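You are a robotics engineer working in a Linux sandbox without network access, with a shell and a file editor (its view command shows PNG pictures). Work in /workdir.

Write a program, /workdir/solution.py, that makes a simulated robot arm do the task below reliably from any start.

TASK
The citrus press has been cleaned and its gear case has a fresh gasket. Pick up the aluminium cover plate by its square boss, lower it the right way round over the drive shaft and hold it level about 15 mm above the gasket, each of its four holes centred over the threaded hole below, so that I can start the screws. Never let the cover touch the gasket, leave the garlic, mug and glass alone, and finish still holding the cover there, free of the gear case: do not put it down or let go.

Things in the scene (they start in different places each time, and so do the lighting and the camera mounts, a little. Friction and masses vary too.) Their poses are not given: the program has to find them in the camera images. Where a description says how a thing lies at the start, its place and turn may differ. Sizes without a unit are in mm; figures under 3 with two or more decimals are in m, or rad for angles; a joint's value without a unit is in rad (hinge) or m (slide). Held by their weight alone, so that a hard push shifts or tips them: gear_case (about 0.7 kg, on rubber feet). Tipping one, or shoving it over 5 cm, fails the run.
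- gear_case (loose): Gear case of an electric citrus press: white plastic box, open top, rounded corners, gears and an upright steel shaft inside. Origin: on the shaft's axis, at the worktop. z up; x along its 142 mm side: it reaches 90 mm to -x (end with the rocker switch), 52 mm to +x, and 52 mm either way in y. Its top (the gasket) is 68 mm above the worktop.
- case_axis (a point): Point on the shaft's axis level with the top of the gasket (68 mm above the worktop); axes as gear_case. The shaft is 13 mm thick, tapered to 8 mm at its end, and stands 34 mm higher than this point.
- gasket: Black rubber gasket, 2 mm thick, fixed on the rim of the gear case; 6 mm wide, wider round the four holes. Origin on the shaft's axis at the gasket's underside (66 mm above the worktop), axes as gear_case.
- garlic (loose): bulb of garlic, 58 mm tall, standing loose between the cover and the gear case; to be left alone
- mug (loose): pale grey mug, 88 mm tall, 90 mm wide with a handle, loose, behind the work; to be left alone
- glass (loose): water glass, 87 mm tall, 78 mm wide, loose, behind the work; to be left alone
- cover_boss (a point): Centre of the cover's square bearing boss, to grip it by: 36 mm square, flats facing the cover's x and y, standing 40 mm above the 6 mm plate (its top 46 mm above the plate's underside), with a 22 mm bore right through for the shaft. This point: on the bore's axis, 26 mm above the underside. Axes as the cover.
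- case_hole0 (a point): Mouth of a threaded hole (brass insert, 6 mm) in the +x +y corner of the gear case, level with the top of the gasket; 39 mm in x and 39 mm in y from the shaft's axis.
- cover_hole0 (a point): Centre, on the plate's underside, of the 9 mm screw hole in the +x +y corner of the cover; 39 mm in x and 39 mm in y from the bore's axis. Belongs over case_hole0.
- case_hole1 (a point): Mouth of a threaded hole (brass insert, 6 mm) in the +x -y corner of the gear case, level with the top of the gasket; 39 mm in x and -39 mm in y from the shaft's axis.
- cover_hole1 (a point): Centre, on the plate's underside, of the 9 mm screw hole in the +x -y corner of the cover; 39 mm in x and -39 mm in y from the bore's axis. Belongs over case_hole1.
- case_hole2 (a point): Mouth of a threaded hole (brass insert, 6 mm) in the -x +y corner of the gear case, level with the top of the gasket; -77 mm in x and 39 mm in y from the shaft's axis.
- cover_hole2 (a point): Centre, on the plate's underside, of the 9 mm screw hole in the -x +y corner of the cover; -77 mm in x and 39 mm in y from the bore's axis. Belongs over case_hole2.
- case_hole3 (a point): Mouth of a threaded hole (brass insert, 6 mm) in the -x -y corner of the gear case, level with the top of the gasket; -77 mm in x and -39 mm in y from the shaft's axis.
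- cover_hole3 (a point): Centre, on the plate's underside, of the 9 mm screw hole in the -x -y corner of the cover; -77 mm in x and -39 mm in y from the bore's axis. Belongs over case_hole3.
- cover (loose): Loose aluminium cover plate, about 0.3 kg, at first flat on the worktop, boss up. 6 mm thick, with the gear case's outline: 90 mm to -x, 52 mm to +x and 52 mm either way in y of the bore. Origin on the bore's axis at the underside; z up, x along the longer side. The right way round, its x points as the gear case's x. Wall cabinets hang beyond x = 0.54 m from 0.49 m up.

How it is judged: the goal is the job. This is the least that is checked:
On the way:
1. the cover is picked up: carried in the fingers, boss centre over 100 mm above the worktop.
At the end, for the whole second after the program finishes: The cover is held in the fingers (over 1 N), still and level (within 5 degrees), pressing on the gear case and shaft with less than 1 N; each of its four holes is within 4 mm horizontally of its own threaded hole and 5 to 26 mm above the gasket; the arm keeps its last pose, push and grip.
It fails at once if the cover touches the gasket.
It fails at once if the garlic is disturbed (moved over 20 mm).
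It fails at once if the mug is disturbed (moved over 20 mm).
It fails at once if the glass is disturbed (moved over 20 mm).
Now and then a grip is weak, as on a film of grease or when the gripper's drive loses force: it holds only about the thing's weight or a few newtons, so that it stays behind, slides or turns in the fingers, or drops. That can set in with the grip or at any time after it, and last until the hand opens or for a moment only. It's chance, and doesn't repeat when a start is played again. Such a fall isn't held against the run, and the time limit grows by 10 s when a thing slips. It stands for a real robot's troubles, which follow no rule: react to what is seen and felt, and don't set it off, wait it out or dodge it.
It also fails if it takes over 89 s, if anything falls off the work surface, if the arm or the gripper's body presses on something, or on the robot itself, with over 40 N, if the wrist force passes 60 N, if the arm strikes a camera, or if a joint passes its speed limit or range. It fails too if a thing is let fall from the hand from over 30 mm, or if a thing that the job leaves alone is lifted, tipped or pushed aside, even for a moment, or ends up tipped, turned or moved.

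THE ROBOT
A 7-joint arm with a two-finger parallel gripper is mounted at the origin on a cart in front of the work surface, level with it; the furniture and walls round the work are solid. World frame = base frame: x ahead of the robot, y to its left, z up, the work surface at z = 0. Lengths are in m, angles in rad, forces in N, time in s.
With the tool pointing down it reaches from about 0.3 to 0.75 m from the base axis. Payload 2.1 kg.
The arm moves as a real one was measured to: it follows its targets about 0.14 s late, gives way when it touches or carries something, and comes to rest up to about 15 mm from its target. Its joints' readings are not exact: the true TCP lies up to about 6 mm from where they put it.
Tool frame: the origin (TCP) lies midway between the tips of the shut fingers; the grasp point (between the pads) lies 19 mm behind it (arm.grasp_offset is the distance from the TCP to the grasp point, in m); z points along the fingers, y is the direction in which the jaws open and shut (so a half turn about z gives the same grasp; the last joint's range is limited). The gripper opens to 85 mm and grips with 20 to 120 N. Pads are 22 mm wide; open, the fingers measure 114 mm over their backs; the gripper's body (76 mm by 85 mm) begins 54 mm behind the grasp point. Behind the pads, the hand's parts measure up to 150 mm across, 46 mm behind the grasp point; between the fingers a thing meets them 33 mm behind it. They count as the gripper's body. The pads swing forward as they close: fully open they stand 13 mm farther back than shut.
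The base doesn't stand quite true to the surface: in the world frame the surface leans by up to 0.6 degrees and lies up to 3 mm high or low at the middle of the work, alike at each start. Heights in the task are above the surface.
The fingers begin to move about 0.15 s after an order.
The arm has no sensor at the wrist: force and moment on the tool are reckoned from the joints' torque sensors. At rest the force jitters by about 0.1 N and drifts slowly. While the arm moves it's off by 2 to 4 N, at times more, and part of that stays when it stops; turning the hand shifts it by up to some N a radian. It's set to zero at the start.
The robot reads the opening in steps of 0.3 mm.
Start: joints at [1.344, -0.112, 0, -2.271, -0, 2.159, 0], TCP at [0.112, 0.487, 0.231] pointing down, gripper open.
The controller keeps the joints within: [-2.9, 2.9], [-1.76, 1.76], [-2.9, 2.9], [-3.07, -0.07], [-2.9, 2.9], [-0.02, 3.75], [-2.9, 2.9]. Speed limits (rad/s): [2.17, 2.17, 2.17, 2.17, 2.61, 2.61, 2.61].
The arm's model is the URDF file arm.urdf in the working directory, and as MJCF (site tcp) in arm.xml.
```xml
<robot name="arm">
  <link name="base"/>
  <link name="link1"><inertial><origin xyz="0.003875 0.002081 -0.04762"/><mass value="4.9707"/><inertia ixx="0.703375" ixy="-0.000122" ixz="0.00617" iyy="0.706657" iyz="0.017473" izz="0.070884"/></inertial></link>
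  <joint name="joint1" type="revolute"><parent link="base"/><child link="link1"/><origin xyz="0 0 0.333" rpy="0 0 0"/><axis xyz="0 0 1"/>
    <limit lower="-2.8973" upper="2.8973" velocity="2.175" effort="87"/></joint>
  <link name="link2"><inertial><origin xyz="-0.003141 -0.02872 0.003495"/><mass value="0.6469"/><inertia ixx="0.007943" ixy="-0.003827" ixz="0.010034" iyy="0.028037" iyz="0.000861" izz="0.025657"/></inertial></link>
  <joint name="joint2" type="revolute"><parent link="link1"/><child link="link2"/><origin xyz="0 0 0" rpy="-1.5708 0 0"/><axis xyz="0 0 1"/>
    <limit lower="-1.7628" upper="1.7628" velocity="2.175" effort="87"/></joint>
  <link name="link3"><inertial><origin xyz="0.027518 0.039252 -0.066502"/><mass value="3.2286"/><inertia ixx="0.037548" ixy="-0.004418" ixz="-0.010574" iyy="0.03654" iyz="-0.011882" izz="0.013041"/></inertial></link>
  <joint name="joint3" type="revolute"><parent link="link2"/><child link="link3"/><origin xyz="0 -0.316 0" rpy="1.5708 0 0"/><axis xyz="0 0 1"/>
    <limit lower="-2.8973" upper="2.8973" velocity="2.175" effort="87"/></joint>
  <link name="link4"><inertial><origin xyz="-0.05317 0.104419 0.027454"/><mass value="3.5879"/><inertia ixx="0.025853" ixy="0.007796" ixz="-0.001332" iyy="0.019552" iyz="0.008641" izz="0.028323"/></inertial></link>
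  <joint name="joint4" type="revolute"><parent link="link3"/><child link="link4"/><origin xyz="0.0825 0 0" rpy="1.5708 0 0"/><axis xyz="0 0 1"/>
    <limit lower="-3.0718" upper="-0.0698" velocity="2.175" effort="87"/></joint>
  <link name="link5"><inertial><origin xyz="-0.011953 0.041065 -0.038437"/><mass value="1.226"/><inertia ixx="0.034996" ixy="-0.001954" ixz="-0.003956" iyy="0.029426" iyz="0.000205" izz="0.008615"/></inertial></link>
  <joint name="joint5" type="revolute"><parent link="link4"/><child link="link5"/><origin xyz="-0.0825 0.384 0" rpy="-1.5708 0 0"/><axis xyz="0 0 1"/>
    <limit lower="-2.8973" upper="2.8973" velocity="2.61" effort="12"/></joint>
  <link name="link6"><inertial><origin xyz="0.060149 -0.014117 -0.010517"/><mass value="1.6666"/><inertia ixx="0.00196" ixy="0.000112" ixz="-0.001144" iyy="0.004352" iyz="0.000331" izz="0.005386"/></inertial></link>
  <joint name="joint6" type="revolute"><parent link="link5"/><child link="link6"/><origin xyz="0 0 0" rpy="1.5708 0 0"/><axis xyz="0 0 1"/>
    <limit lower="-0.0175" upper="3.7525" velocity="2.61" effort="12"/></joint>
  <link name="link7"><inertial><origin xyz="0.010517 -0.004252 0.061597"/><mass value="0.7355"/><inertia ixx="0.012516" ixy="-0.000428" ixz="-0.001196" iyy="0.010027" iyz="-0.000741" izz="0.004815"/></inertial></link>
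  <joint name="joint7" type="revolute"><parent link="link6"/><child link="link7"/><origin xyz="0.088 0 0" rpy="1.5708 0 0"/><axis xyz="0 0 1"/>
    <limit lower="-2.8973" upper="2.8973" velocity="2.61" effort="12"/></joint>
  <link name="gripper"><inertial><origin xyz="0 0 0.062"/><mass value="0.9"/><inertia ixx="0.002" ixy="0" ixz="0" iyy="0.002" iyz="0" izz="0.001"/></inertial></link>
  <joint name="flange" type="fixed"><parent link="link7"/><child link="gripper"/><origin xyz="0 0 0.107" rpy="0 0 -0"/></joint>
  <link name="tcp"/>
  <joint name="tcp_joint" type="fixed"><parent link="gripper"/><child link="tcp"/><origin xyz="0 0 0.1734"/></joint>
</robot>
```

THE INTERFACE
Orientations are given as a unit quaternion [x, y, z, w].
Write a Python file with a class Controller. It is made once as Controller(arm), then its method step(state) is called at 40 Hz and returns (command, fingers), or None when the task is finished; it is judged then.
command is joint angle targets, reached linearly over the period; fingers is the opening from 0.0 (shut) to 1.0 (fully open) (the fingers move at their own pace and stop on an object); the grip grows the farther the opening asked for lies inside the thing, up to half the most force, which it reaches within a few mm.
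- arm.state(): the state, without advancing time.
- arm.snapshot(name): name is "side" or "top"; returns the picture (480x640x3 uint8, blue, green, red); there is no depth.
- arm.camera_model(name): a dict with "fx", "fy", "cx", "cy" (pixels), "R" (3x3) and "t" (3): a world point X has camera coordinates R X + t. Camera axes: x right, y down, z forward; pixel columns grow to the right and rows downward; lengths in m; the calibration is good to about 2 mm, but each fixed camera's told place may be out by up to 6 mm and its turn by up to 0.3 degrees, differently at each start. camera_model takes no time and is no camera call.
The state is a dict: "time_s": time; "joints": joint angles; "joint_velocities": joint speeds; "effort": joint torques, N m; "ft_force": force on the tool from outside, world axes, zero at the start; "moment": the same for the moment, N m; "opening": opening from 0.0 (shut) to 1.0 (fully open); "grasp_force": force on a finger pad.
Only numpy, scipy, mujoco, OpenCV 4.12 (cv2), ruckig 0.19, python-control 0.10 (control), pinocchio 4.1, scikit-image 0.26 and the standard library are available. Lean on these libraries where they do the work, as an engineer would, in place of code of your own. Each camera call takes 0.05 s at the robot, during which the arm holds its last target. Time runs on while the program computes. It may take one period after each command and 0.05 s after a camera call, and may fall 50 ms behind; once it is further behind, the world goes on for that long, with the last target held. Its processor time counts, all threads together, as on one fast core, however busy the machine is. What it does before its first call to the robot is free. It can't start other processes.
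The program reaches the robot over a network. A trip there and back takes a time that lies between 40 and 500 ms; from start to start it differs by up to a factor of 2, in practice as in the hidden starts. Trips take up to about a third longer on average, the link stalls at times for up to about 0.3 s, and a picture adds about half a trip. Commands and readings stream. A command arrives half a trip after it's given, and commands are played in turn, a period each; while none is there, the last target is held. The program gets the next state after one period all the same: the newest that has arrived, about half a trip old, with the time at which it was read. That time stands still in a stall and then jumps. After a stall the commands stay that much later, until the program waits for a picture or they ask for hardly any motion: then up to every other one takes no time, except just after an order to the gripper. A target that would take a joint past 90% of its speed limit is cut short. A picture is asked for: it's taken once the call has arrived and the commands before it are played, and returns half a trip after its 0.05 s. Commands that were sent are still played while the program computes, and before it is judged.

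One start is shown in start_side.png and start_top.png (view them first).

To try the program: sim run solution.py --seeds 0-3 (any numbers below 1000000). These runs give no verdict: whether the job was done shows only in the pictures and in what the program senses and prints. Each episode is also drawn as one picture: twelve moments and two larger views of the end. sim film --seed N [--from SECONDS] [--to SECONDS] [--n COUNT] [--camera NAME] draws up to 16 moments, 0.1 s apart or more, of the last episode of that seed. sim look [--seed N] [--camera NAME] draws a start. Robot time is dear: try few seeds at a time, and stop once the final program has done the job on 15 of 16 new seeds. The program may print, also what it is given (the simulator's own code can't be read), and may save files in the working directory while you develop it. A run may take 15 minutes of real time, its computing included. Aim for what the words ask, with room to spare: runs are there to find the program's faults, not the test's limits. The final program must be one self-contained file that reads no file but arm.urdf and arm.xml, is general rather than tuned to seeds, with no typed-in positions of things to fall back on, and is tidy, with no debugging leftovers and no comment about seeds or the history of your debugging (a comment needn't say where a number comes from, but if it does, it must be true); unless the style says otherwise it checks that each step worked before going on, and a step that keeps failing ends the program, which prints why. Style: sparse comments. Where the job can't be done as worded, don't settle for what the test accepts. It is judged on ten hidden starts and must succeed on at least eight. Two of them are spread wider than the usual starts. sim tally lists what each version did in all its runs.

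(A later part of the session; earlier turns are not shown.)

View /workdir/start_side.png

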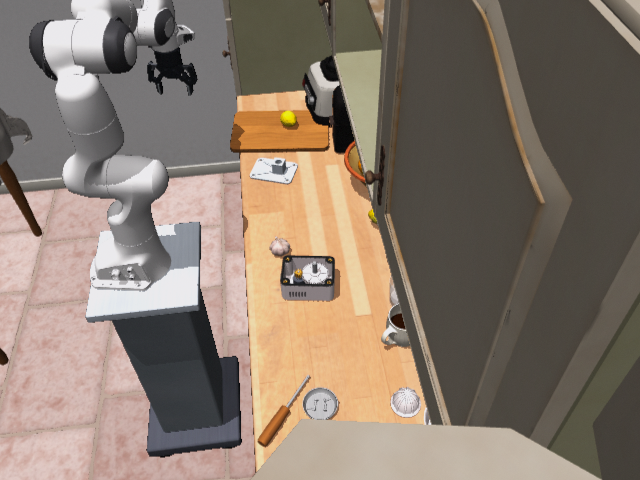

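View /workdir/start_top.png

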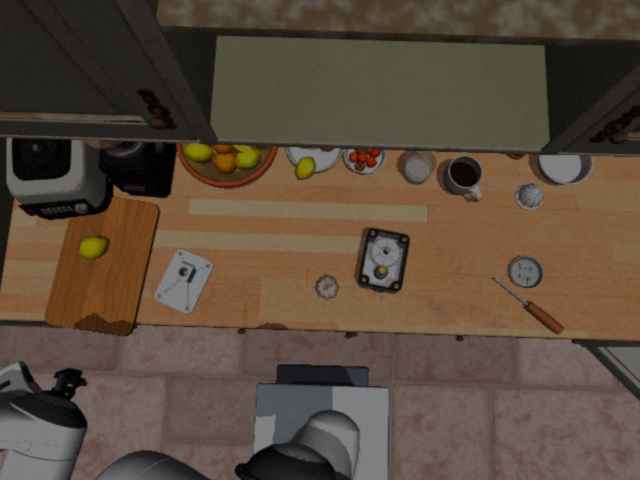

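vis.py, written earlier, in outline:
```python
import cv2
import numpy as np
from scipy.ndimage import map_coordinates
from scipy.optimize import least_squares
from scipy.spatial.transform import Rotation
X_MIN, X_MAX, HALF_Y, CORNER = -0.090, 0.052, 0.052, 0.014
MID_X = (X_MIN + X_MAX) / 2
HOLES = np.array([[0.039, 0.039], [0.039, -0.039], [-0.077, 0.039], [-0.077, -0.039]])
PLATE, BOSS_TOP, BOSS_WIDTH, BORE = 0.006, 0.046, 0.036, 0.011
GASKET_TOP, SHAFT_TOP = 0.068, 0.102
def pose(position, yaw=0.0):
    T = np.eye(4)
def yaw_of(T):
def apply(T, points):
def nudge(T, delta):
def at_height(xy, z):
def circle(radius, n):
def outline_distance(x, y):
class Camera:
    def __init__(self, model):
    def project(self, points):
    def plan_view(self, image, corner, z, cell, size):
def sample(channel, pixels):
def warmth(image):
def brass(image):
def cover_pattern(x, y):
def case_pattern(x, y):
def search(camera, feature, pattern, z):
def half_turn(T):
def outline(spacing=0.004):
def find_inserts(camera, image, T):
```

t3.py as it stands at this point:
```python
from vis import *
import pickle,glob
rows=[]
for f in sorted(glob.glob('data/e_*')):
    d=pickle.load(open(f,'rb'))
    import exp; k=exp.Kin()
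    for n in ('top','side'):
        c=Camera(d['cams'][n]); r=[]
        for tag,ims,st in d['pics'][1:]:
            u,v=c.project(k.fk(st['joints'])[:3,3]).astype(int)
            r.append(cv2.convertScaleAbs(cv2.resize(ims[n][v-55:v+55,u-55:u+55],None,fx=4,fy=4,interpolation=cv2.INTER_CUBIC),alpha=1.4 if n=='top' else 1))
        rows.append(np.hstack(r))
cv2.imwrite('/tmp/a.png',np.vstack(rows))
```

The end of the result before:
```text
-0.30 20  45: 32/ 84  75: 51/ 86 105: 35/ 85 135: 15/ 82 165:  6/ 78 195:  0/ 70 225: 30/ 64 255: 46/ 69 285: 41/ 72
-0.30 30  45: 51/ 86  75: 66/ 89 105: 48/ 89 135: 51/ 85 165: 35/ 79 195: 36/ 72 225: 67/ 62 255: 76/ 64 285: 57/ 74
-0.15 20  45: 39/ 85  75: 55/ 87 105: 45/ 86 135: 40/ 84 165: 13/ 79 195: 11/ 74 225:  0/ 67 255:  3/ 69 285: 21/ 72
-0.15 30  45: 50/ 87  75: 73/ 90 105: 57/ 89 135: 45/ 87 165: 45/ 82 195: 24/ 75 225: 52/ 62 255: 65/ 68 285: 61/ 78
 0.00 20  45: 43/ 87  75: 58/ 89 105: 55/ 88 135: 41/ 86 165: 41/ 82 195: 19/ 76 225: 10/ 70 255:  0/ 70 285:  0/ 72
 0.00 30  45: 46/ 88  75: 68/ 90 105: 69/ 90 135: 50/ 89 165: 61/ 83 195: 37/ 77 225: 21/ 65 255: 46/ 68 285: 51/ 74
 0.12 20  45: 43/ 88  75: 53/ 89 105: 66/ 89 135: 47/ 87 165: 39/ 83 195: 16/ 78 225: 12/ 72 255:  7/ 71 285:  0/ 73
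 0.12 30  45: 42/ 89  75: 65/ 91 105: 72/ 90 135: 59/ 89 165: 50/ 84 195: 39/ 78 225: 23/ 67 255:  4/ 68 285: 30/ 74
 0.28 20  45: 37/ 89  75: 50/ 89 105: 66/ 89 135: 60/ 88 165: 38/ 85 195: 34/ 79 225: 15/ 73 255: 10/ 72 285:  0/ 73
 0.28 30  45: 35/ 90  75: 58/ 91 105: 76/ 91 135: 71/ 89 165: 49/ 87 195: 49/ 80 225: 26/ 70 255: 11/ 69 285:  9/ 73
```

```bash
cd /workdir; python - <<'E'
exec(open('t5.py').read().split('def tau')[0])
KQ=np.array([40,30,50,25,35,25,10.])
def KK(p,s):
    fi,J,T,e,dr,ld=s
    r=-T[:3,2]*.1734; Jf=J[:3]+np.cross(J[3:].T,r).T
    return p[0]*Jf.T@Jf+p[1]*J[3:].T@J[3:]+np.diag(KQ*p[2])
p0=np.r_[400,15,1,1,np.ones(7)*.6,np.zeros(7)]
A=[s for s in S if np.all(s[4]!=0)]
def res(p):
    return np.concatenate([1e3*(np.linalg.solve(KK(p,s),p[4:11]*s[4]+p[11:18]+s[1][2]*(p[3]+3.2*s[5]))-s[3]) for s in A]+[p[11:18]*3])
r=least_squares(res,p0,loss='cauchy',x_scale=p0+.3); p=r.x; print(p[:4],'\n',p[4:].reshape(2,7),r.fun.std(),np.median(np.abs(r.fun)))
from vis import *
d=pickle.load(open(sorted(glob.glob('data/e_*'))[1],'rb')); tag,ims,st=d['pics'][3]; T=k.fk(st['joints']); o=[]
for n in ('top','side'):
    c=Camera(d['cams'][n]); u,v=c.project(apply(T,np.array([0,0,-.3]))).astype(int)
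    im=cv2.resize(ims[n][v-55:v+55,u-55:u+55],None,fx=7,fy=7,interpolation=cv2.INTER_CUBIC)
    for z,rad,col in ((-.362,.044,(0,255,0)),(-.1734,.044,(0,0,255))):
        cv2.polylines(im,[np.int32((c.project(apply(T,at_height(circle(rad,40),z)))-[u-55,v-55]+.5)*7)],True,col)
    o.append(im)
cv2.imwrite('/tmp/a.png',np.hstack(o))
E
```

View /tmp/a.png

```text
[489.88  12.62   0.88   2.27] 
 [[ 0.97  1.42  0.47  0.81  0.75  0.3   0.36]
 [-0.12  0.05  0.16 -0.51  0.04 -0.21  0.01]] 4.0630139621246135 1.4699738286484132
```

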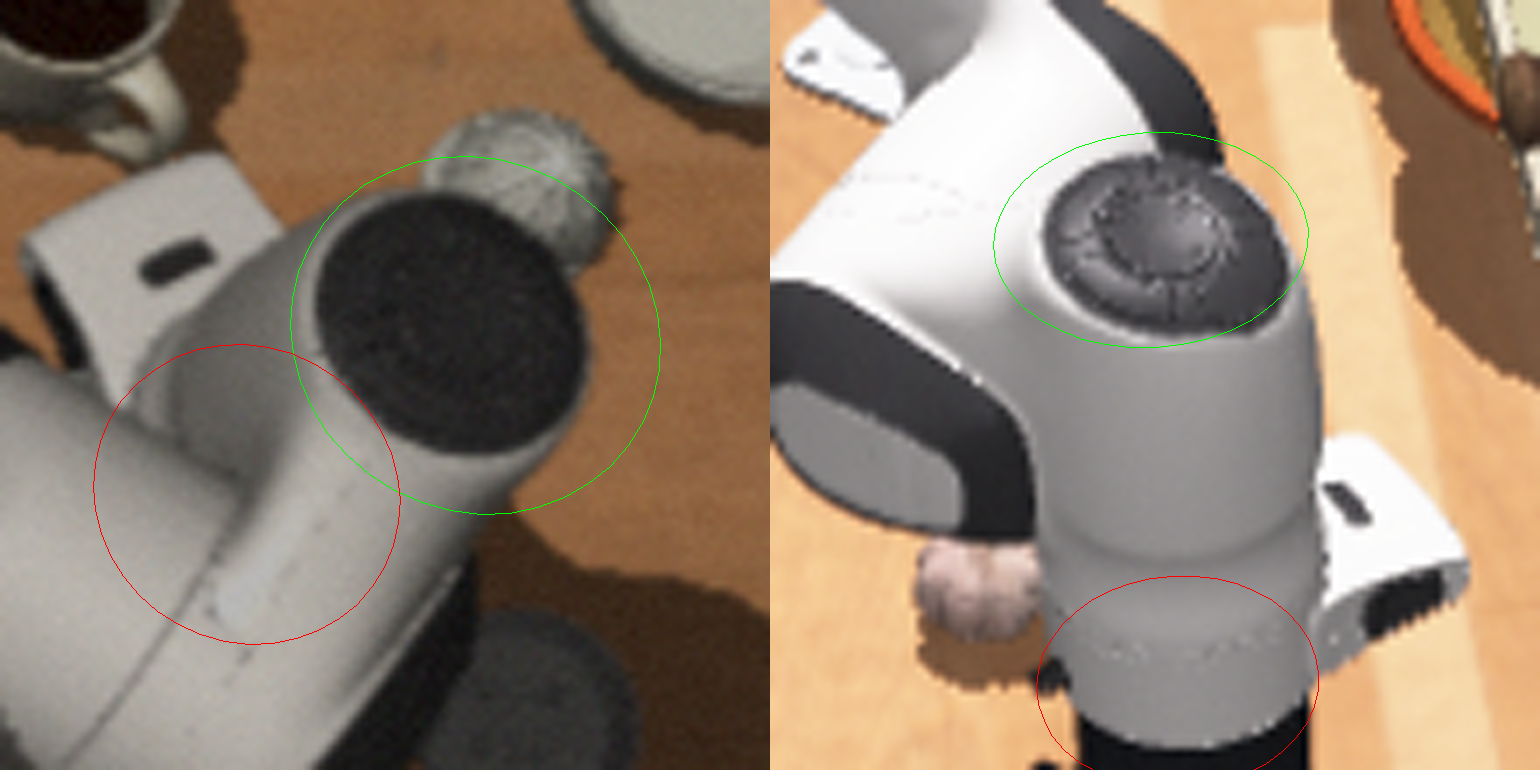

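```bash
cd /workdir; cat > solution.py <<'E'
"""Pick up the gear case's cover and hold it 15 mm above the gasket, holes aligned.

The wrist hides the held cover from the top camera, so the cover is first shown to both cameras
tilted, beside the case; from there the joint readings and the side camera track it.
"""
from collections import deque
from itertools import product

import cv2
import mujoco
import numpy as np
from scipy.ndimage import map_coordinates, uniform_filter1d
from scipy.optimize import least_squares

cv2.setNumThreads(1)

PERIOD = 0.025
X_MIN, X_MAX, HALF_Y, CORNER = -0.090, 0.052, 0.052, 0.014
MID_X = (X_MIN + X_MAX) / 2
HOLES = np.array([[0.039, 0.039, 0], [0.039, -0.039, 0], [-0.077, 0.039, 0], [-0.077, -0.039, 0]])
PLATE, BOSS_TOP, BOSS_WIDTH = 0.006, 0.046, 0.036
GASKET_TOP, SHAFT_RISE, PINION = 0.068, 0.034, np.array([-0.046, 0, -0.004])
CABINET_X, CABINET_Z, CABINET_MARGIN = 0.54, 0.49, 0.012
WRIST_LENGTH, WRIST_RADIUS = 0.362, 0.044

FINAL_GAP, HOVER_GAP = 0.015, SHAFT_RISE + 0.012
GRIP_HEIGHT, TRAVEL_HEIGHT, SHOW_HEIGHT, SHOW_TILT = 0.019, 0.155, 0.165, np.radians(25)
STROKE, OPEN, SHUT = 0.085, 0.072, 0.024
COVER_WEIGHT, MAX_PUSH, ATTEMPTS = 3.2, 18.0, 4

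# The arm's servo as springs (at the flange and in the joints) against dry friction, fitted to step tests.
FLANGE_SPRING = np.array([490, 490, 490, 12.6, 12.6, 12.6])
JOINT_SPRING = np.array([35, 26, 44, 22, 31, 22, 8.8])
JOINT_FRICTION = np.array([0.97, 1.42, 0.47, 0.81, 0.75, 0.30, 0.36])
JOINT_BIAS = np.array([-0.12, 0.05, 0.16, -0.51, 0.04, -0.21, 0.0])
HAND_SAG = 2.3

# Capsules that enclose the arm and hand: body, two ends, radius.
CAPSULES = [
    ("link3", (0.083, -0.06, 0), (0.083, 0.06, 0), 0.06), ("link3", (0, 0, -0.12), (0, 0, -0.3), 0.065),
    ("link4", (0, 0, 0), (-0.083, 0.12, 0), 0.07), ("link5", (0, 0, -0.28), (0, 0.01, -0.18), 0.062),
    ("link5", (0, 0.03, -0.18), (0, 0.085, -0.08), 0.045), ("link5", (0, 0.095, -0.08), (0, 0.095, 0), 0.042),
    ("link5", (0, -0.015, 0), (0, 0.085, 0), 0.055), ("link6", (0, 0, 0), (0.088, 0.02, 0), 0.05),
    ("link6", (0.088, 0.04, 0), (0.088, -0.08, 0), 0.052), ("link7", (0.03, 0.03, 0.08), (0.045, 0.045, 0.08), 0.04),
    ("gripper", (0, 0, 0), (0, 0, 0.07), 0.045), ("gripper", (0, -0.05, 0.085), (0, 0.05, 0.085), 0.024),
    ("gripper", (0, 0.058, 0.11), (0, 0.03, 0.15), 0.018), ("gripper", (0, -0.058, 0.11), (0, -0.03, 0.15), 0.018),
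    ("gripper", (0, 0.02, 0.155), (0, -0.02, 0.155), 0.02),
]


class Failure(Exception):
    """The job cannot go on."""


class Setback(Exception):
    """A step went wrong; the job can start again from the pick."""


# ---------------------------------------------------------------- geometry

def rotation(vector):
    return cv2.Rodrigues(np.asarray(vector, float))[0]


def pose(position, yaw=0.0):
    T = np.eye(4)
    T[:3, :3], T[:3, 3] = rotation([0, 0, yaw]), position
    return T


def nudge(T, shift=(0, 0, 0), turn=(0, 0, 0)):
    """T shifted, and turned about its own origin, in world axes."""
    out = T.copy()
    out[:3, :3] = rotation(turn) @ T[:3, :3]
    out[:3, 3] += shift
    return out


def difference(A, B):
    """Shift and turn that take B to A."""
    return np.append(A[:3, 3] - B[:3, 3], cv2.Rodrigues(A[:3, :3] @ B[:3, :3].T)[0])


def apply(T, points):
    return points @ T[:3, :3].T + T[:3, 3]


def yaw_of(T):
    return np.arctan2(T[1, 0], T[0, 0])


def wrap(angle):
    return (angle + np.pi) % (2 * np.pi) - np.pi


def half_turn(T):
    return T @ pose([2 * MID_X, 0, 0], np.pi)


DOWN = np.diag([1.0, -1.0, -1.0, 1.0])


def to_vector(T):
    """A tool pose as position, tilt about x and y, and yaw unwound as the last joint would have it."""
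    up = -T[:3, 2]
    tilt = np.array([-up[1], up[0], 0]) / np.sinc(np.arccos(min(up[2], 1)) / np.pi)
    azimuth = np.arctan2(T[1, 3], T[0, 3])
    yaw = azimuth - wrap(azimuth - yaw_of(nudge(T, turn=-tilt)))
    return np.array([*T[:3, 3], *tilt[:2], yaw])


def to_pose(v):
    return nudge(pose(v[:3], v[5]) @ DOWN, turn=[v[3], v[4], 0])


def ring(radius, z, n=12):
    a = np.arange(n) * 2 * np.pi / n
    return np.column_stack([radius * np.cos(a), radius * np.sin(a), np.full(n, z)])


def make_outline(spacing=0.004):
    """Points along the outline that cover and case share, with their outward normals."""
    hx, hy = X_MAX - MID_X - CORNER, HALF_Y - CORNER
    corners = np.array([[hx, hy, 0], [-hx, hy, 0], [-hx, -hy, 0], [hx, -hy, 0]]) + [MID_X, 0, 0]
    points, angles = [], []
    for k in range(4):
        a, b = corners[k], corners[(k + 1) % 4]
        n = round(np.linalg.norm(b - a) / spacing) + 1
        points += [a] * 3 + list(np.linspace(a, b, n))
        angles += list((k + np.array([0.25, 0.5, 0.75] + [1] * n)) * np.pi / 2)
    normals = np.column_stack([np.cos(angles), np.sin(angles), np.zeros(len(angles))])
    return np.array(points) + CORNER * normals, normals


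OUTLINE, OUTWARD = make_outline()


def outline_distance(x, y):
    dx = np.abs(x - MID_X) - (X_MAX - MID_X - CORNER)
    dy = np.abs(y) - (HALF_Y - CORNER)
    return np.hypot(np.maximum(dx, 0), np.maximum(dy, 0)) + np.minimum(np.maximum(dx, dy), 0) - CORNER


def behind_spheres(eye, points, centres, radii):
    rays = (points - eye) / np.linalg.norm(points - eye, axis=1, keepdims=True)
    centres = centres - eye
    return ((centres ** 2).sum(1) - (rays @ centres.T) ** 2 < radii ** 2).any(1)


def clear_of_cabinets(tool, pivot):
    """The tool pose, leaned back about pivot as far as the top of the wrist needs."""
    top = apply(tool, np.array([0, 0, -WRIST_LENGTH]))
    excess = top[0] + WRIST_RADIUS + CABINET_MARGIN - CABINET_X
    if excess <= 0 or top[2] < CABINET_Z - CABINET_MARGIN:
        return tool
    return nudge(pose(pivot), turn=[0, -excess / (top[2] - pivot[2]), 0]) @ pose(-pivot) @ tool


# ---------------------------------------------------------------- vision

class Camera:
    def __init__(self, K, frame):
        self.K, self.frame, self.centre = K, frame, frame[:3, 3]
        self.KR = K @ frame[:3, :3].T

    @classmethod
    def from_model(cls, model):
        view = np.eye(4)
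        view[:3, :3], view[:3, 3] = model["R"], model["t"]
        K = np.array([[model["fx"], 0, model["cx"]], [0, model["fy"], model["cy"]], [0, 0, 1]])
        return cls(K, np.linalg.inv(view))

    def project(self, points):
        p = (points - self.centre) @ self.KR.T
        return p[..., :2] / p[..., 2:]

    def case_mask(self, case, margin):
        """1 where the picture shows the gear case, grown by margin pixels."""
        body = np.vstack([OUTLINE, OUTLINE - [0, 0, GASKET_TOP], ring(0.007, SHAFT_RISE), [[X_MIN - 0.008, 0, -0.03]]])
        hull = cv2.convexHull(np.int32(self.project(apply(case, body)).round()))
        mask = cv2.fillConvexPoly(np.zeros((480, 640), np.float32), hull, 1)
        return cv2.dilate(mask, cv2.getStructuringElement(cv2.MORPH_ELLIPSE, (2 * margin + 1,) * 2))


def sample(channel, pixels):
    return map_coordinates(channel, [pixels[..., 1], pixels[..., 0]], order=1, mode="nearest")


def warmth(image):
    """Near 0 for grey things and 0.3 or so for wood, in light and in shade."""
    return (image[..., 2] - image[..., 0]) / (image[..., 2] + image[..., 0] + 10)


def brass(image):
    return np.maximum((image[..., 2] + image[..., 1]) / 2 - image[..., 0], 0)


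def cover_pattern(x, y):
    d = outline_distance(x, y)
    return d > 0, d < 0.014


def gasket_pattern(x, y):
    d = outline_distance(x, y)
    hole = np.min([np.hypot(x - hx, y - hy) for hx, hy, _ in HOLES], axis=0)
    black = (d < 0) & ((d > -0.006) | (hole < 0.013)) & (hole > 0.005)
    return ~black, (d < 0.008) & ((d > -0.014) | (hole < 0.018))


def search(camera, feature, pattern, z, near=None):
    """Best match of a level pattern at height z, within the arm's reach or near a pose: (score, pose)."""
    cell, half = 0.003, 35
    if near is None:
        corner, size, yaws = np.array([0.15, -0.66]), (205, 440), np.radians(np.arange(-90, 90, 4))
    else:
        corner = apply(near, np.array([MID_X, 0, 0]))[:2] - (half + 12) * cell
        size, yaws = (2 * half + 25,) * 2, yaw_of(near) + np.radians([-4, -2, 0, 2, 4])
    plane = np.column_stack([[cell, 0, 0], [0, cell, 0], np.append(corner, z) - camera.centre])
    plan = cv2.warpPerspective(feature, camera.KR @ plane, size, flags=cv2.INTER_LINEAR | cv2.WARP_INVERSE_MAP)
    u, v = np.meshgrid(*[np.arange(-half, half + 1) * cell] * 2)
    best = (-np.inf, None)
    for yaw in yaws:
        c, s = np.cos(yaw), np.sin(yaw)
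        value, mask = pattern(c * u + s * v + MID_X, c * v - s * u)
        template, mask = np.float32((value - value[mask].mean()) * mask), np.float32(mask)
        total = cv2.matchTemplate(plan, mask, cv2.TM_CCORR)
        spread = cv2.matchTemplate(plan ** 2, mask, cv2.TM_CCORR) - total ** 2 / mask.sum()
        score = cv2.matchTemplate(plan, template, cv2.TM_CCORR) / (
            np.linalg.norm(template) * np.sqrt(np.maximum(spread, 0) + 1e-3 * mask.sum()))
        _, peak, _, where = cv2.minMaxLoc(score)
        if peak > best[0]:
            xy = corner + (np.array(where) + half) * cell - MID_X * np.array([c, s])
            best = (peak, pose([*xy, z], yaw))
    return best


def find_inserts(camera, image, case):
    """Pixel centres of the four brass inserts, and their least contrast."""
    yellow = brass(image)
    grid = np.stack(np.meshgrid(*[np.arange(-9, 9.1, 0.75) * 1e-3] * 2, [0]), -1).reshape(-1, 3)
    window = np.clip((0.009 - np.linalg.norm(grid, axis=1)) / 0.002, 0, 1)
    centres, contrasts = [], []
    for centre in HOLES:
        for _ in range(8):
            value = sample(yellow, camera.project(apply(case, centre + grid)))
            floor, peak = np.percentile(value[window > 0], [20, 90])
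            weight = window * np.clip((value - floor) / (peak - floor + 1e-6) - 0.15, 0, 0.5) + 1e-9
            centre = centre + weight @ grid / weight.sum()
        centres.append(camera.project(apply(case, centre)))
        contrasts.append(peak - floor)
    return np.array(centres), min(contrasts)


def boss_evidence(cameras, images, cover):
    """How much the pictures look like a bored boss where this pose puts it."""
    total = 0.0
    for name, camera in cameras.items():
        rim, bore = (sample(images[name][..., 0], camera.project(apply(cover, ring(r, BOSS_TOP)))).mean()
                     for r in (0.015, 0.006))
        total += (rim - bore) / (rim + bore)
    through = cameras["top"].project(apply(cover, ring(0.002, BOSS_TOP / 2)))
    return total + sample(warmth(images["top"]), through).mean()


def silhouette(camera, cover):
    """The plate's silhouette: model points, pixels, outward pixel normals, and which the boss hides."""
    facing = ((apply(np.linalg.inv(cover), camera.centre) - OUTLINE) * OUTWARD).sum(1) > 0
    points = OUTLINE + np.outer(~facing, [0, 0, PLATE])
    world = apply(cover, points)
    pixels = camera.project(world)
    along = camera.project(apply(cover, points + 0.001 * np.cross([0, 0, 1], OUTWARD))) - pixels
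    normals = along[:, ::-1] * [-1, 1] / np.linalg.norm(along, axis=1, keepdims=True)
    boss = apply(cover, np.vstack([ring(0.014, z, 8) for z in (0.015, 0.028, 0.04)]))
    return points, pixels, normals, behind_spheres(camera.centre, world, boss, 0.016)


class Edges:
    """Where grey plate meets wood near a predicted pose. Colour is used, as shadows cross the plate."""

    def __init__(self, camera, image, cover, reach, usable=None):
        points, pixels, normals, hidden = silhouette(camera, cover)
        keep = ~hidden if usable is None else ~hidden & usable
        inner = camera.project(apply(cover, OUTLINE * 0.8 + [0, 0, PLATE]))[~hidden]
        tint = np.median(sample(image[..., 2], inner) / (sample(image[..., 0], inner) + 1))
        red, blue = image[..., 2], image[..., 0] * np.clip(tint, 0.85, 1.15)
        s = np.arange(-reach - 2, reach + 2.01, 0.25)
        rays = pixels[:, None] + s[:, None] * normals[:, None]
        rays = rays + np.array([-0.7, 0, 0.7])[:, None, None, None] * (normals[:, ::-1] * [-1, 1])[:, None]
        red, blue = sample(red, rays).mean(0), sample(blue, rays).mean(0)
        colour = red - blue
        warm = colour / (red + blue + 10)
        # The step is located in warmth, which ignores shade, then refined in colour, which mixes linearly.
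        step = np.where(warm[:, :-16] < 0.1, warm[:, 14:-2] - warm[:, 2:-14], 0)
        step = step + (warm[:, 10:-6] - warm[:, 6:-10]) * (step > 0)
        i = np.argmax(step, axis=1)
        rows = np.arange(len(i))[:, None]
        window = i[:, None] + np.arange(17)
        colour, warm = colour[rows, window], warm[rows, window]
        low, high = colour[:, :3].mean(1), colour[:, -3:].mean(1)
        wood = np.clip((colour[:, 2:-2] - low[:, None]) / np.maximum(high - low, 1)[:, None], 0, 1)
        offset = s[i + 8] + 0.25 * (0.5 - wood).sum(1)
        keep &= (high - low > 12) & (np.abs(warm[:, 1]) < 0.1) & (warm[:, -2] - warm[:, 1] > 0.1)
        self.points, self.normals = points[keep], normals[keep]
        self.pixels = (pixels + offset[:, None] * normals)[keep]

    def __len__(self):
        return len(self.points)

    def errors(self, camera, cover):
        return ((self.pixels - camera.project(apply(cover, self.points))) * self.normals).sum(1)


def robust(errors, scale=0.3):
    """Pixel errors as residuals of a Cauchy loss."""
    return np.sign(errors) * np.sqrt(np.log1p((errors / scale) ** 2))


def fit_level_cover(camera, image, cover):
    def moved(p):
        return nudge(cover, [1e-3 * p[0], 1e-3 * p[1], 0], [0, 0, 1e-2 * p[2]])

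    for reach in (3, 1.5):
        edges = Edges(camera, image, cover, reach)
        cover = moved(least_squares(lambda p: np.append(robust(edges.errors(camera, moved(p))), 0.01 * p), np.zeros(3)).x)
    return cover, edges


def find_case(cameras, images):
    """The case's rough pose at the gasket and its inserts' pixels per camera, or None."""
    dark = {name: np.log(image.max(2) + 10) for name, image in images.items()}
    score, case = search(cameras["top"], dark["top"], gasket_pattern, GASKET_TOP)
    yellow = brass(images["top"])
    case = max(case, half_turn(case),
               key=lambda T: sample(yellow, cameras["top"].project(apply(T, PINION + ring(0.006, 0)))).mean())
    inserts = {}
    for name, camera in cameras.items():
        seen = search(camera, dark[name], gasket_pattern, GASKET_TOP, case)[1]
        inserts[name], contrast = find_inserts(camera, images[name], seen)
        if score < 0.4 or contrast < 8:
            return None
    return case, inserts


def find_cover(cameras, images, case, resting_on=None):
    """The cover's rough pose and its edges per camera, or None. It lies on the worktop or on the given pose."""
    grey = {name: np.clip(warmth(image), 0.05, 0.3) for name, image in images.items()}
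    cover = resting_on
    if cover is None:
        mask = cameras["top"].case_mask(case, 1)
        score, cover = search(cameras["top"], grey["top"] * (1 - mask) + 0.3 * mask, cover_pattern, PLATE)
        cover[2, 3] = 0
        if score < 0.6:
            return None
    options = []
    for guess in cover, half_turn(cover):
        poses, edges, evidence = {}, {}, 0.0
        for name, camera in cameras.items():
            seen = search(camera, grey[name], cover_pattern, guess[2, 3] + PLATE, guess)[1]
            poses[name], edges[name] = fit_level_cover(camera, images[name], nudge(seen, [0, 0, -PLATE]))
            evidence += boss_evidence(camera, images[name], poses[name])
        options.append((evidence, poses["top"], edges))
    evidence, cover, edges = max(options, key=lambda option: option[0])
    return (cover, edges) if evidence > 0.12 and min(map(len, edges.values())) > 30 else None


def calibrate(cameras, case, inserts, cover, edges):
    """Adjust cameras, worktop and both parts together, within their stated errors, until the views agree."""
    sigma = np.array(([0.0035] * 3 + [0.003] * 3) * 2 + [0.002, 0.005, 0.005] + [0.05, 0.05, 0.2] * 2 + [0.15] * 2)
    middle = (case[:2, 3] + cover[:2, 3]) / 2

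    def unpack(x):
        p = x * sigma
        adjusted = {name: Camera(c.K, nudge(c.frame, p[6 * k:6 * k + 3], p[6 * k + 3:6 * k + 6]))
                    for k, (name, c) in enumerate(cameras.items())}
        worktop = nudge(pose([*middle, p[12]]), turn=[p[13], p[14], 0]) @ pose([*-middle, 0])
        parts = [worktop @ nudge(T, [v[0], v[1], 0], [0, 0, v[2]]) for T, v in ((case, p[15:18]), (cover, p[18:21]))]
        return adjusted, *parts, p[21:]

    def residuals(x):
        adjusted, new_case, new_cover, blur = unpack(x)
        out = [x]
        for (name, camera), bias in zip(adjusted.items(), blur):
            out.append((camera.project(apply(new_case, HOLES)) - inserts[name]).ravel() / 0.12)
            out.append(0.7 * robust(edges[name].errors(camera, new_cover) - bias))
        return np.concatenate(out)

    adjusted, case, cover, _ = unpack(least_squares(residuals, np.zeros(len(sigma)), ftol=1e-4, max_nfev=25).x)
    misfit = max(np.abs(camera.project(apply(case, HOLES)) - inserts[name]).max() for name, camera in adjusted.items())
    if misfit > 0.8:
        raise Setback("the two cameras disagree about the gear case")
    return adjusted, case, cover


class CoverTracker:
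    """Iterated Kalman filter for the held cover.

    State: the cover's shift and turn in the hand, the arm's position error, each camera's edge bias.
    """

    def __init__(self, cameras, case, in_hand):
        self.cameras, self.in_hand = cameras, in_hand
        self.case_masks = {name: camera.case_mask(case, 2) for name, camera in cameras.items()}
        self.x = np.zeros(11)
        self.P = np.diag([0.001, 0.005, 0.004] + [0.015] * 3 + [0.005] * 3 + [0.12] * 2) ** 2
        self.last_tool = None

    def grip(self, x):
        return self.in_hand @ nudge(np.eye(4), x[:3], x[3:6])

    def cover(self, tool, x=None):
        x = self.x if x is None else x
        return nudge(tool @ self.grip(x), x[6:9])

    def tool_for(self, cover):
        return nudge(cover, -self.x[6:9]) @ np.linalg.inv(self.grip(self.x))

    def usable(self, name, cover, arm_spheres):
        """Outline points that the arm does not hide and that do not stand against the grey case."""
        camera = self.cameras[name]
        points, pixels, _, hidden = silhouette(camera, cover)
        hidden |= behind_spheres(camera.centre, apply(cover, points), *arm_spheres)
        return ~hidden & (sample(self.case_masks[name], pixels) < 0.5)

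    def update(self, images, tool, arm_spheres):
        """Take in pictures; returns False if they do not show the cover where it should be."""
        first = self.last_tool is None
        if not first:
            step = difference(tool, self.last_tool)
            moved, turned = np.linalg.norm(step[:3]), np.linalg.norm(step[3:])
            drift = 0.0002 + 0.004 * moved + 0.0008 * turned
            self.P = self.P + np.diag([0, 0, 0.0005] + [0.001 + 0.005 * turned] * 3 + [drift] * 3 + [0.04] * 2) ** 2
        root = np.linalg.cholesky(self.P)

        def errors(x):
            cover = self.cover(tool, x)
            return [found.errors(self.cameras[name], cover) - x[9 + (name == "side")] for name, found in edges.items()]

        def residuals(u):
            return np.append(u, 0.8 * robust(np.concatenate(errors(self.x + root @ u)), scale))

        u = np.zeros(len(self.x))
        for reach, scale in (6 if first else 3, 2.0), (2, 0.5), (1, 0.3):
            cover = self.cover(tool, self.x + root @ u)
            usable = {name: self.usable(name, cover, arm_spheres) for name in images}
            edges = {name: Edges(self.cameras[name], images[name], cover, reach, usable[name]) for name in images}
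            fit = least_squares(residuals, u, ftol=1e-4, max_nfev=15)
            u = fit.x
        x = self.x + root @ u
        agree = all((np.abs(e) < 0.5).sum() >= max(0.4 * usable[name].sum(), 6) for name, e in zip(images, errors(x)))
        if not agree or np.linalg.norm(u) > 5.5:
            return False
        self.x, self.P, self.last_tool = x, root @ np.linalg.inv(fit.jac.T @ fit.jac) @ root.T, tool
        return True


# ---------------------------------------------------------------- arm

class Kinematics:
    FREE = [0, 1, 3, 4, 5, 6]

    def __init__(self):
        self.model = mujoco.MjModel.from_xml_path("arm.xml")
        self.data = mujoco.MjData(self.model)
        self.flange = self.model.body("gripper").id

    def fk(self, q):
        self.data.qpos[:] = q
        mujoco.mj_kinematics(self.model, self.data)
        T = np.eye(4)
        T[:3, :3], T[:3, 3] = self.data.site_xmat[0].reshape(3, 3), self.data.site_xpos[0]
        return T

    def jacobian(self, point):
        """For a world point on the hand, at the joints last given to fk."""
        J = np.zeros((6, 7))
        mujoco.mj_comPos(self.model, self.data)
        mujoco.mj_jac(self.model, self.data, J[:3], J[3:], np.array(point), self.flange)
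        return J

    def ik(self, target, q):
        """Joints for a tool pose, near q and with its third joint."""
        q = q.copy()
        for _ in range(25):
            T = self.fk(q)
            error = difference(target, T)
            if np.abs(error).max() < 2e-5:
                break
            J = self.jacobian(T[:3, 3])[:, self.FREE]
            step = np.linalg.solve(J.T @ J + 1e-5 * np.eye(6), J.T @ error)
            q[self.FREE] += step / max(1, np.abs(step).max() / 0.4)
        return q

    def solve(self, target):
        """Joints for a tool pose with the elbow up, and their least distance from a limit."""
        v = to_vector(target)
        azimuth = np.arctan2(v[1], v[0])
        q = self.ik(target, np.array([azimuth, 0.1, 0, -2.3, 0, 2.4, azimuth - v[5]]))
        reached = np.abs(difference(target, self.fk(q))).max() < 1e-3
        return q, self.margin(q) if reached else -1.0

    def margin(self, q):
        return min((q - self.model.jnt_range[:, 0]).min(), (self.model.jnt_range[:, 1] - q).min())

    def springs(self, q):
        """The servo's stiffness matrix, and the joint torques that carry 1 N at the TCP."""
        lift = self.jacobian(self.fk(q)[:3, 3])[2]
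        J = self.jacobian(self.data.xpos[self.flange])
        return J.T @ (FLANGE_SPRING[:, None] * J) + np.diag(JOINT_SPRING), lift

    def spheres(self, q):
        self.fk(q)
        centres = [self.data.body(name).xpos + np.linspace(a, b, 8) @ self.data.body(name).xmat.reshape(3, 3).T
                   for name, a, b, _ in CAPSULES]
        return np.vstack(centres), np.repeat([capsule[3] for capsule in CAPSULES], 8)


class Controller:
    def __init__(self, arm):
        self.arm, self.kin = arm, Kinematics()
        self.state = arm.state()
        self.told_cameras = {name: Camera.from_model(arm.camera_model(name)) for name in ("top", "side")}
        self.reference = np.array(self.state["joints"], float)
        self.home = self.kin.fk(self.reference)
        self.command = self.reference.copy()
        self.direction, self.friction, self.bias = np.zeros(7), np.zeros(7), np.zeros(7)
        self.opening, self.load, self.grip_force = OPEN, 0.0, None
        self.trip = 0.5
        self.cameras = self.case = self.grasp = None
        self.job = self.run()

    def step(self, state):
        self.state = state
        try:
            next(self.job)
        except StopIteration:
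            return None
        except Failure as failure:
            print("Stopped:", failure)
            return None
        return self.command, self.opening / STROKE

    # ------------------------------------------------------------ motion

    def tool(self):
        return self.kin.fk(self.state["joints"])

    def tick(self, q=None):
        """One period towards joints q, with weight and friction fed forward through the servo's springs."""
        if q is not None:
            self.direction = np.clip(self.direction + (q - self.reference) / 0.0005, -1, 1)
            self.reference = q
        self.friction += np.clip(self.direction - self.friction, -0.4, 0.4)
        K, lift = self.kin.springs(self.reference)
        self.command = self.reference + np.linalg.solve(K, self.bias + self.load * lift + self.friction * JOINT_FRICTION)
        yield
        if self.grip_force and not self.gripping(0.8 * self.grip_force):
            raise Setback("the grip on the cover gave way")

    def hold(self, seconds):
        for _ in range(round(seconds / PERIOD)):
            yield from self.tick()

    def rest(self):
        """Hold until the readings show the arm at rest after the last command."""
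        due = self.state["time_s"] + self.trip + 0.3
        recent = deque(maxlen=5)
        while self.state["time_s"] < due + 1.0:
            if not recent or self.state["time_s"] > recent[-1][0]:
                recent.append((self.state["time_s"], np.array(self.state["joints"])))
            if recent[-1][0] > due and np.abs(recent[-1][1] - recent[0][1]).max() < 4e-4:
                break
            yield from self.tick()

    def move(self, *legs, watch_force=False):
        """Follow straight legs, each (tool pose, speed), with the corners rounded."""
        path = [to_vector(self.kin.fk(self.reference))]
        for target, speed in legs:
            end = to_vector(target)
            change = end - path[-1]
            seconds = max(np.linalg.norm(change[:3]) / speed, np.linalg.norm(change[3:5]) / 0.5, abs(change[5]) / 1.1)
            path += list(np.linspace(path[-1], end, int(seconds / PERIOD) + 2)[1:])
        width = int(np.clip(len(path) // 2, 5, 13)) | 1
        path = np.pad(path, ((width, width), (0, 0)), "edge")
        for _ in range(2):
            path = uniform_filter1d(path, width, axis=0, mode="nearest")
        force = np.array(self.state["ft_force"])
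        for v in path:
            q = self.kin.ik(to_pose(v), self.reference)
            if self.kin.margin(q) < 0.03 or np.abs(q - self.reference).max() > 2.0 * PERIOD:
                raise Failure("the path runs into a joint's limit")
            yield from self.tick(q)
            if watch_force and np.linalg.norm(self.state["ft_force"] - force) > MAX_PUSH:
                raise Setback("the hand ran into something")

    def learn_bias(self):
        """At rest: update the servo's unmodelled torque, and plan on from where the arm really is."""
        q = np.array(self.state["joints"], float)
        if np.linalg.norm(difference(self.kin.fk(self.reference), self.kin.fk(q))[:3]) > 0.012:
            raise Setback("something holds the arm back")
        torque = self.kin.springs(q)[0] @ (self.reference - q)
        slack = (1 - np.abs(self.friction)) * JOINT_FRICTION
        self.bias += 0.8 * (torque - np.clip(torque, -slack, slack))
        self.reference, self.direction = q, np.zeros(7)

    def correct(self, target):
        """A small move from rest; joints that hardly need to turn are left to stick."""
        start = self.reference
        change = self.kin.ik(target, start) - start
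        change[np.abs(change) < 0.0005] = 0
        self.direction = np.sign(change)
        for u in np.linspace(0, 1, 10):
            yield from self.tick(start + u * change)

    def arrive(self, target, tolerance):
        for _ in range(4):
            yield from self.rest()
            self.learn_bias()
            error = difference(target, self.tool())
            if np.linalg.norm(error[:3]) < tolerance and np.linalg.norm(error[3:]) < 0.02:
                return
            yield from self.correct(target)
        raise Setback("the arm does not settle on its target")

    # ------------------------------------------------------------ sensing

    def gripping(self, force):
        return abs(self.state["opening"] * STROKE - BOSS_WIDTH) < 0.004 and self.state["grasp_force"] > force

    def pictures(self, *names):
        yield from self.hold(0.45)
        images = {name: np.float32(self.arm.snapshot(name)) for name in names}
        yield from self.tick()
        return images

    def survey(self):
        """Find case and cover with the arm out of the way; returns the cover's pose and the pictures."""
        started = self.arm.state()["time_s"]
        images = {name: np.float32(self.arm.snapshot(name)) for name in self.told_cameras}
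        if self.case is None:
            self.trip = np.clip((self.arm.state()["time_s"] - started) / 3, 0.05, 0.7)
        case = find_case(self.told_cameras, images)
        if case is None and self.case is not None:
            fallen = find_cover(self.cameras, images, self.case, resting_on=self.case)
            if fallen is not None:
                return fallen[0]
        if case is None:
            raise Setback("the gear case is not to be seen")
        cover = find_cover(self.told_cameras, images, case[0])
        if cover is None:
            raise Setback("the cover is not to be seen lying flat, boss up")
        self.cameras, self.case, cover = calibrate(self.told_cameras, *case, *cover)
        return cover

    def look(self, tracker, *names):
        images = yield from self.pictures(*names)
        q = np.array(self.state["joints"])
        if not tracker.update(images, self.kin.fk(q), self.kin.spheres(q)):
            raise Setback("the cover is not where the hand should have it")
        self.learn_bias()
        return tracker.cover(self.kin.fk(q))

    # ------------------------------------------------------------ planning

    def choose_grip(self, cover):
        """Tool pose in the cover's frame. Jaws along x: the pads' faces then bear the overhanging end."""
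        grips = [pose([0, 0, GRIP_HEIGHT], yaw) @ DOWN for yaw in (-np.pi / 2, np.pi / 2)]
        margins = [min(self.kin.solve(T @ grip)[1] for T in (cover, self.case)) for grip in grips]
        if max(margins) < 0.08:
            raise Failure("cover or gear case is out of reach")
        return grips[np.argmax(margins)]

    def choose_showing(self, tracker):
        """A tilted tool pose near the case from which both cameras see much of the plate against wood."""
        best = (-np.inf, None)
        x, y = self.case[:2, 3]
        for dy, turn, heading in product((-0.1, -0.06, 0.1, 0.15), (-0.6, 0.6), np.radians([95, 125])):
            if dy > 0 and y > 0:
                continue
            cover = nudge(pose([min(x, 0.48), y + dy, SHOW_HEIGHT], yaw_of(self.case) + turn),
                          turn=SHOW_TILT * np.array([-np.sin(heading), np.cos(heading), 0]))
            tool = tracker.tool_for(cover)
            q, margin = self.kin.solve(tool)
            spheres = self.kin.spheres(q)
            seen = {name: tracker.usable(name, cover, spheres).sum() for name in self.cameras}
            score = min(seen["top"], 55) + 0.5 * seen["side"] - 100 * abs(dy)
            if margin > 0.15 and score > best[0]:
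                best = (score, tool)
        if best[1] is None:
            raise Failure("there is no pose in which to show the cover to the cameras")
        return best[1]

    @staticmethod
    def above(tool):
        """The tool upright at travelling height, drawn back from the cabinets."""
        v = to_vector(tool)
        return to_pose([min(v[0], CABINET_X - WRIST_RADIUS - 2 * CABINET_MARGIN), v[1], TRAVEL_HEIGHT, 0, 0, v[5]])

    def travel(self, start, end):
        """Legs between two poses at travelling height, keeping well out from the base."""
        middle = (to_vector(start) + to_vector(end)) / 2
        middle[:2] *= max(1, 0.42 / np.linalg.norm(middle[:2]))
        return [(to_pose(middle), 0.35), (end, 0.35)]

    def raised(self, height):
        """The grasp pose with the hand higher."""
        tool = nudge(self.grasp, [0, 0, height])
        return clear_of_cabinets(tool, tool[:3, 3])

    # ------------------------------------------------------------ the job

    def pick(self):
        yield from self.move(*self.travel(self.tool(), self.above(self.grasp)),
                             (self.raised(0.085), 0.2), (self.raised(0.045), 0.15))
        yield from self.arrive(self.raised(0.045), 0.004)
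        yield from self.move((self.grasp, 0.08), watch_force=True)
        yield from self.arrive(self.grasp, 0.003)
        tool = self.tool()
        self.opening = SHUT
        yield from self.hold(0.5)
        yield from self.rest()
        if not self.gripping(15):
            raise Setback("the fingers did not get a firm hold of the boss")
        self.grip_force = self.state["grasp_force"]
        self.load += COVER_WEIGHT
        return tool

    def align(self, tracker, gap, tolerance, tries):
        """Look and correct until the holes are within tolerance; returns their largest offset."""
        for attempt in range(tries):
            cover = yield from self.look(tracker, "side")
            target = self.tool_over_case(tracker, gap)
            error = apply(cover, HOLES) - apply(tracker.cover(target), HOLES)
            offset = np.linalg.norm(error[:, :2], axis=1).max()
            if offset < tolerance and np.abs(error[:, 2]).max() < 0.003:
                return offset
            if attempt < tries - 1:
                yield from self.correct(target)
        if offset > 0.0025 or np.abs(error[:, 2]).max() > 0.005:
            raise Setback("the cover does not settle over the holes")
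        return offset

    def tool_over_case(self, tracker, gap):
        cover = self.case @ pose([0, 0, gap])
        return clear_of_cabinets(tracker.tool_for(cover), cover[:3, 3])

    def attempt(self):
        cover = self.survey()
        grip = self.choose_grip(cover)
        self.grasp = cover @ grip
        tracker = CoverTracker(self.cameras, self.case, np.linalg.inv(grip))
        showing = self.choose_showing(tracker)
        yield from self.pick()

        start, end = self.above(self.grasp), self.above(showing)
        yield from self.move((self.raised(0.05), 0.12), (self.raised(0.085), 0.2), (start, 0.2),
                             *self.travel(start, nudge(end, [0, 0, 0.015]))[:1], (showing, 0.3))
        yield from self.look(tracker, "top", "side")

        hover = self.tool_over_case(tracker, HOVER_GAP)
        yield from self.move((self.tool_over_case(tracker, HOVER_GAP + 0.025), 0.15), (hover, 0.06))
        yield from self.align(tracker, HOVER_GAP, 0.0018, 5)

        gaps = np.linspace(HOVER_GAP, FINAL_GAP, 4)[1:]
        yield from self.move(*[(self.tool_over_case(tracker, gap), 0.03) for gap in gaps], watch_force=True)
        offset = yield from self.align(tracker, FINAL_GAP, 0.0009, 6)
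        yield from self.hold(0.2)
        yield from self.rest()
        gap = (np.linalg.inv(self.case) @ tracker.cover(self.tool()))[2, 3]
        print(f"Holding the cover {gap * 1e3:.1f} mm above the gasket, holes within {offset * 1e3:.1f} mm as measured.")

    def recover(self):
        """Put the cover back if it is still in the hand, let go, and clear the cameras' view."""
        self.grip_force = None
        if self.grasp is None:
            return
        yield from self.rest()
        self.reference = np.array(self.state["joints"], float)
        here = self.tool()
        if self.opening == SHUT and self.state["opening"] * STROKE > SHUT + 0.004:
            if np.linalg.norm(here[:2, 3] - self.grasp[:2, 3]) > 0.04:
                yield from self.move(*self.withdrawal(here))
                yield from self.move(*self.travel(self.above(here), self.above(self.grasp)), (self.raised(0.085), 0.2))
            yield from self.move((self.raised(0.02), 0.12), (self.raised(-0.002), 0.05))
            yield from self.rest()
            self.opening = OPEN
            yield from self.hold(0.7)
            here = self.grasp
        self.load = HAND_SAG
        legs = self.withdrawal(here)
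        yield from self.move(*legs, *self.travel(legs[-1][0], self.home))
        self.opening = OPEN
        yield from self.hold(0.3)

    def withdrawal(self, tool):
        """Legs straight up until a held cover is off the shaft, then to travelling height."""
        heights = np.arange(tool[2, 3] + 0.01, TRAVEL_HEIGHT - 0.01, 0.01)
        steps = [nudge(tool, [0, 0, z - tool[2, 3]]) for z in heights]
        return [(clear_of_cabinets(T, T[:3, 3]), 0.12) for T in steps] + [(self.above(tool), 0.15)]

    def run(self):
        self.load, self.bias = HAND_SAG, JOINT_BIAS.copy()
        for attempt in range(1, ATTEMPTS + 1):
            try:
                yield from self.attempt()
                return
            except Setback as setback:
                print(f"Attempt {attempt} at {self.state['time_s']:.1f} s: {setback}.")
            if attempt < ATTEMPTS:
                yield from self.recover()
        raise Failure(f"no success in {ATTEMPTS} attempts")
E
python - <<'E'
s=open('/workdir/solution.py').read()
a=s.index("def boss_evidence"); b=s.index("def silhouette")
s=s[:a]+'''def boss_evidence(camera, image, cover):
    """How much the picture looks like a bore, darker or wood-coloured, where this pose puts it."""
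    rim, bore = (camera.project(apply(cover, ring(radius, BOSS_TOP))) for radius in (0.015, 0.006))
    light, dark = sample(image[..., 0], rim).mean(), sample(image[..., 0], bore).mean()
    warm = warmth(image)
    return (light - dark) / (light + dark) + sample(warm, bore).mean() - np.median(sample(warm, rim))


'''+s[b:]
open('/workdir/solution.py','w').write(s)
E
cat > t8.py <<'E'
from solution import *
import solution as S
import pickle,glob,time
np.set_printoptions(precision=2,suppress=True,linewidth=190)
be=S.boss_evidence; ev=[]
def b2(*a): r=be(*a); ev.append(r); return r
S.boss_evidence=b2
for f in sorted(glob.glob('data/p_*')):
    d=pickle.load(open(f,'rb')); cams={n:Camera.from_model(d[n+'_m']) for n in ('top','side')}; out=[]
    for j in (0,1):
        ims={n:np.float32(d[n][j]) for n in cams}; t=time.process_time(); ev.clear()
        ca=find_case(cams,ims); co=find_cover(cams,ims,ca[0]); t1=time.process_time(); A,T,C=calibrate(cams,*ca,*co); out.append((A,T,C))
    print(T[:3,3]*1e3,'%.1f'%np.degrees(yaw_of(T)),C[:3,3]*1e3,'%.1f'%np.degrees(yaw_of(C)),np.array(ev),'slope',T[:2,2]*57.3,'%.2f %.2f'%(t1-t,time.process_time()-t1),difference(out[0][1],T)[:3]*1e3)
    for n in cams:
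        E=co[1][n]; e=E.errors(A[n],C); P=E.points
        print('    ',n,len(E),'%.2f'%e.std(),np.array([np.mean(e[m]) for m in (P[:,0]>.0519,P[:,0]<-.0899,P[:,1]>.0519,P[:,1]<-.0519,(np.abs(P[:,1])<.0519)&(np.abs(P[:,0]-MID_X)<.0709))]),'near %.2f far %.2f'%(e[P[:,2]==0].mean(),e[P[:,2]>0].mean()),'%.2f'%np.abs(A[n].project(apply(T,HOLES))-ca[1][n]).max())
E
python t8.py
```

```text
[ 491.06 -268.53   65.96] -27.7 [494.39 204.85   1.01] 20.8 [ 0.64  0.34 -0.1  -0.14] slope [-0.25 -0.37] 0.81 0.05 [-0.04 -0.01  0.04]
     top 110 0.12 [0.27 0.24 0.31 0.34 0.06] near 0.28 far 0.26 0.17
     side 96 0.10 [ 0.06  0.09  0.08  0.05 -0.14] near 0.04 far 0.05 0.11
[452.2  194.77  67.89] 25.8 [ 467.45 -238.36   -1.03] -16.0 [ 0.72  0.3  -0.07 -0.01] slope [-0.11 -0.13] 0.80 0.06 [-0.01 -0.08  0.03]
     top 110 0.11 [0.19 0.18 0.19 0.17 0.02] near 0.18 far 0.15 0.16
     side 100 0.11 [ 0.01  0.01  0.    0.02 -0.24] near -0.01 far -0.03 0.12
[ 498.47 -316.13   66.93] -23.2 [434.75 334.05   2.67] -40.0 [0.77 0.33 0.   0.02] slope [-0.3  -0.36] 0.81 0.06 [ 0.1   0.04 -0.06]
     top 110 0.13 [0.39 0.36 0.39 0.4  0.1 ] near 0.35 far 0.36 0.15
     side 96 0.14 [ 0.1   0.14  0.28  0.19 -0.1 ] near 0.12 far 0.16 0.22
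[480.75 266.16  66.83] 4.7 [ 501.89 -346.86    1.25] -38.6 [ 0.61  0.46 -0.1   0.01] slope [-0.23  0.22] 0.76 0.04 [-0.15 -0.2   0.14]
     top 110 0.11 [ 0.13  0.11  0.19  0.2  -0.08] near 0.13 far 0.14 0.23
     side 107 0.10 [-0.05 -0.03 -0.01 -0.03 -0.28] near -0.06 far -0.05 0.28
[400.72 291.74  67.91] -12.4 [ 479.35 -231.54    0.5 ] -75.5 [ 0.81  0.47 -0.11 -0.  ] slope [-0.33  0.02] 0.81 0.07 [ 0.    0.01 -0.01]
     top 110 0.08 [ 0.09  0.11  0.1   0.1  -0.04] near 0.09 far 0.08 0.13
     side 110 0.10 [-0.01 -0.03  0.   -0.01 -0.23] near -0.03 far -0.04 0.31
[ 499.17 -182.83   68.75] -7.2 [481.27 230.73   0.4 ] -4.9 [ 0.63  0.34 -0.05 -0.04] slope [-0.42  0.03] 0.82 0.04 [0.03 0.04 0.03]
     top 110 0.12 [0.25 0.31 0.13 0.13 0.03] near 0.19 far 0.16 0.19
     side 96 0.12 [ 0.11  0.07  0.07  0.04 -0.2 ] near 0.00 far 0.06 0.18
[502.13 258.96  67.28] -0.1 [ 492.52 -308.45   -2.65] 9.2 [ 0.66  0.5  -0.03 -0.05] slope [-0.37 -0.19] 0.73 0.07 [ 0.04  0.07 -0.04]
     top 110 0.08 [0.16 0.17 0.14 0.14 0.01] near 0.14 far 0.12 0.12
     side 103 0.10 [ 0.06  0.05  0.01  0.02 -0.19] near 0.02 far -0.00 0.22
[481.27 305.06  68.36] -15.4 [ 477.06 -152.99    0.04] 28.3 [ 0.75  0.44 -0.   -0.11] slope [-0.29 -0.04] 0.79 0.05 [-0.05  0.09 -0.08]
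     top 110 0.10 [ 0.17  0.15  0.14  0.16 -0.03] near 0.13 far 0.14 0.13
     side 101 0.12 [ 0.06  0.07  0.06  0.04 -0.22] near 0.03 far 0.01 0.12
[ 476.88 -215.97   67.96] 16.5 [465.13 208.41   0.7 ] -12.2 [ 0.79  0.35 -0.02 -0.06] slope [-0.26 -0.11] 0.79 0.05 [ 0.01  0.04 -0.07]
     top 110 0.09 [0.25 0.21 0.2  0.2  0.07] near 0.19 far 0.20 0.15
     side 97 0.15 [ 0.05  0.06 -0.08 -0.07 -0.33] near -0.06 far -0.05 0.10
[ 456.6  -316.08   66.29] -20.1 [496.56 244.58   1.63] 55.7 [ 0.48  0.25 -0.1   0.06] slope [-0.2  -0.33] 0.71 0.07 [ 0.14  0.04 -0.01]
     top 110 0.10 [0.2  0.2  0.21 0.22 0.02] near 0.19 far 0.18 0.16
     side 95 0.09 [ 0.01 -0.02 -0.07 -0.07 -0.21] near -0.07 far -0.06 0.11
[ 417.86 -286.23   66.78] -26.9 [457.11 187.02   1.26] -39.5 [0.72 0.28 0.01 0.02] slope [-0.45 -0.26] 0.72 0.06 [0.04 0.02 0.01]
     top 110 0.17 [0.19 0.19 0.3  0.31 0.23] near 0.30 far 0.23 0.14
     side 97 0.14 [ 0.01  0.03  0.16  0.11 -0.1 ] near 0.05 far 0.06 0.09
[504.68 276.45  68.13] 16.1 [ 461.56 -196.43   -0.65] 48.2 [ 0.8   0.46 -0.03  0.13] slope [-0.26 -0.07] 0.86 0.09 [-0.21 -0.02  0.04]
     top 110 0.11 [0.25 0.27 0.21 0.2  0.07] near 0.19 far 0.22 0.19
     side 104 0.09 [ 0.01 -0.04 -0.09 -0.08 -0.23] near -0.08 far -0.09 0.15
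```

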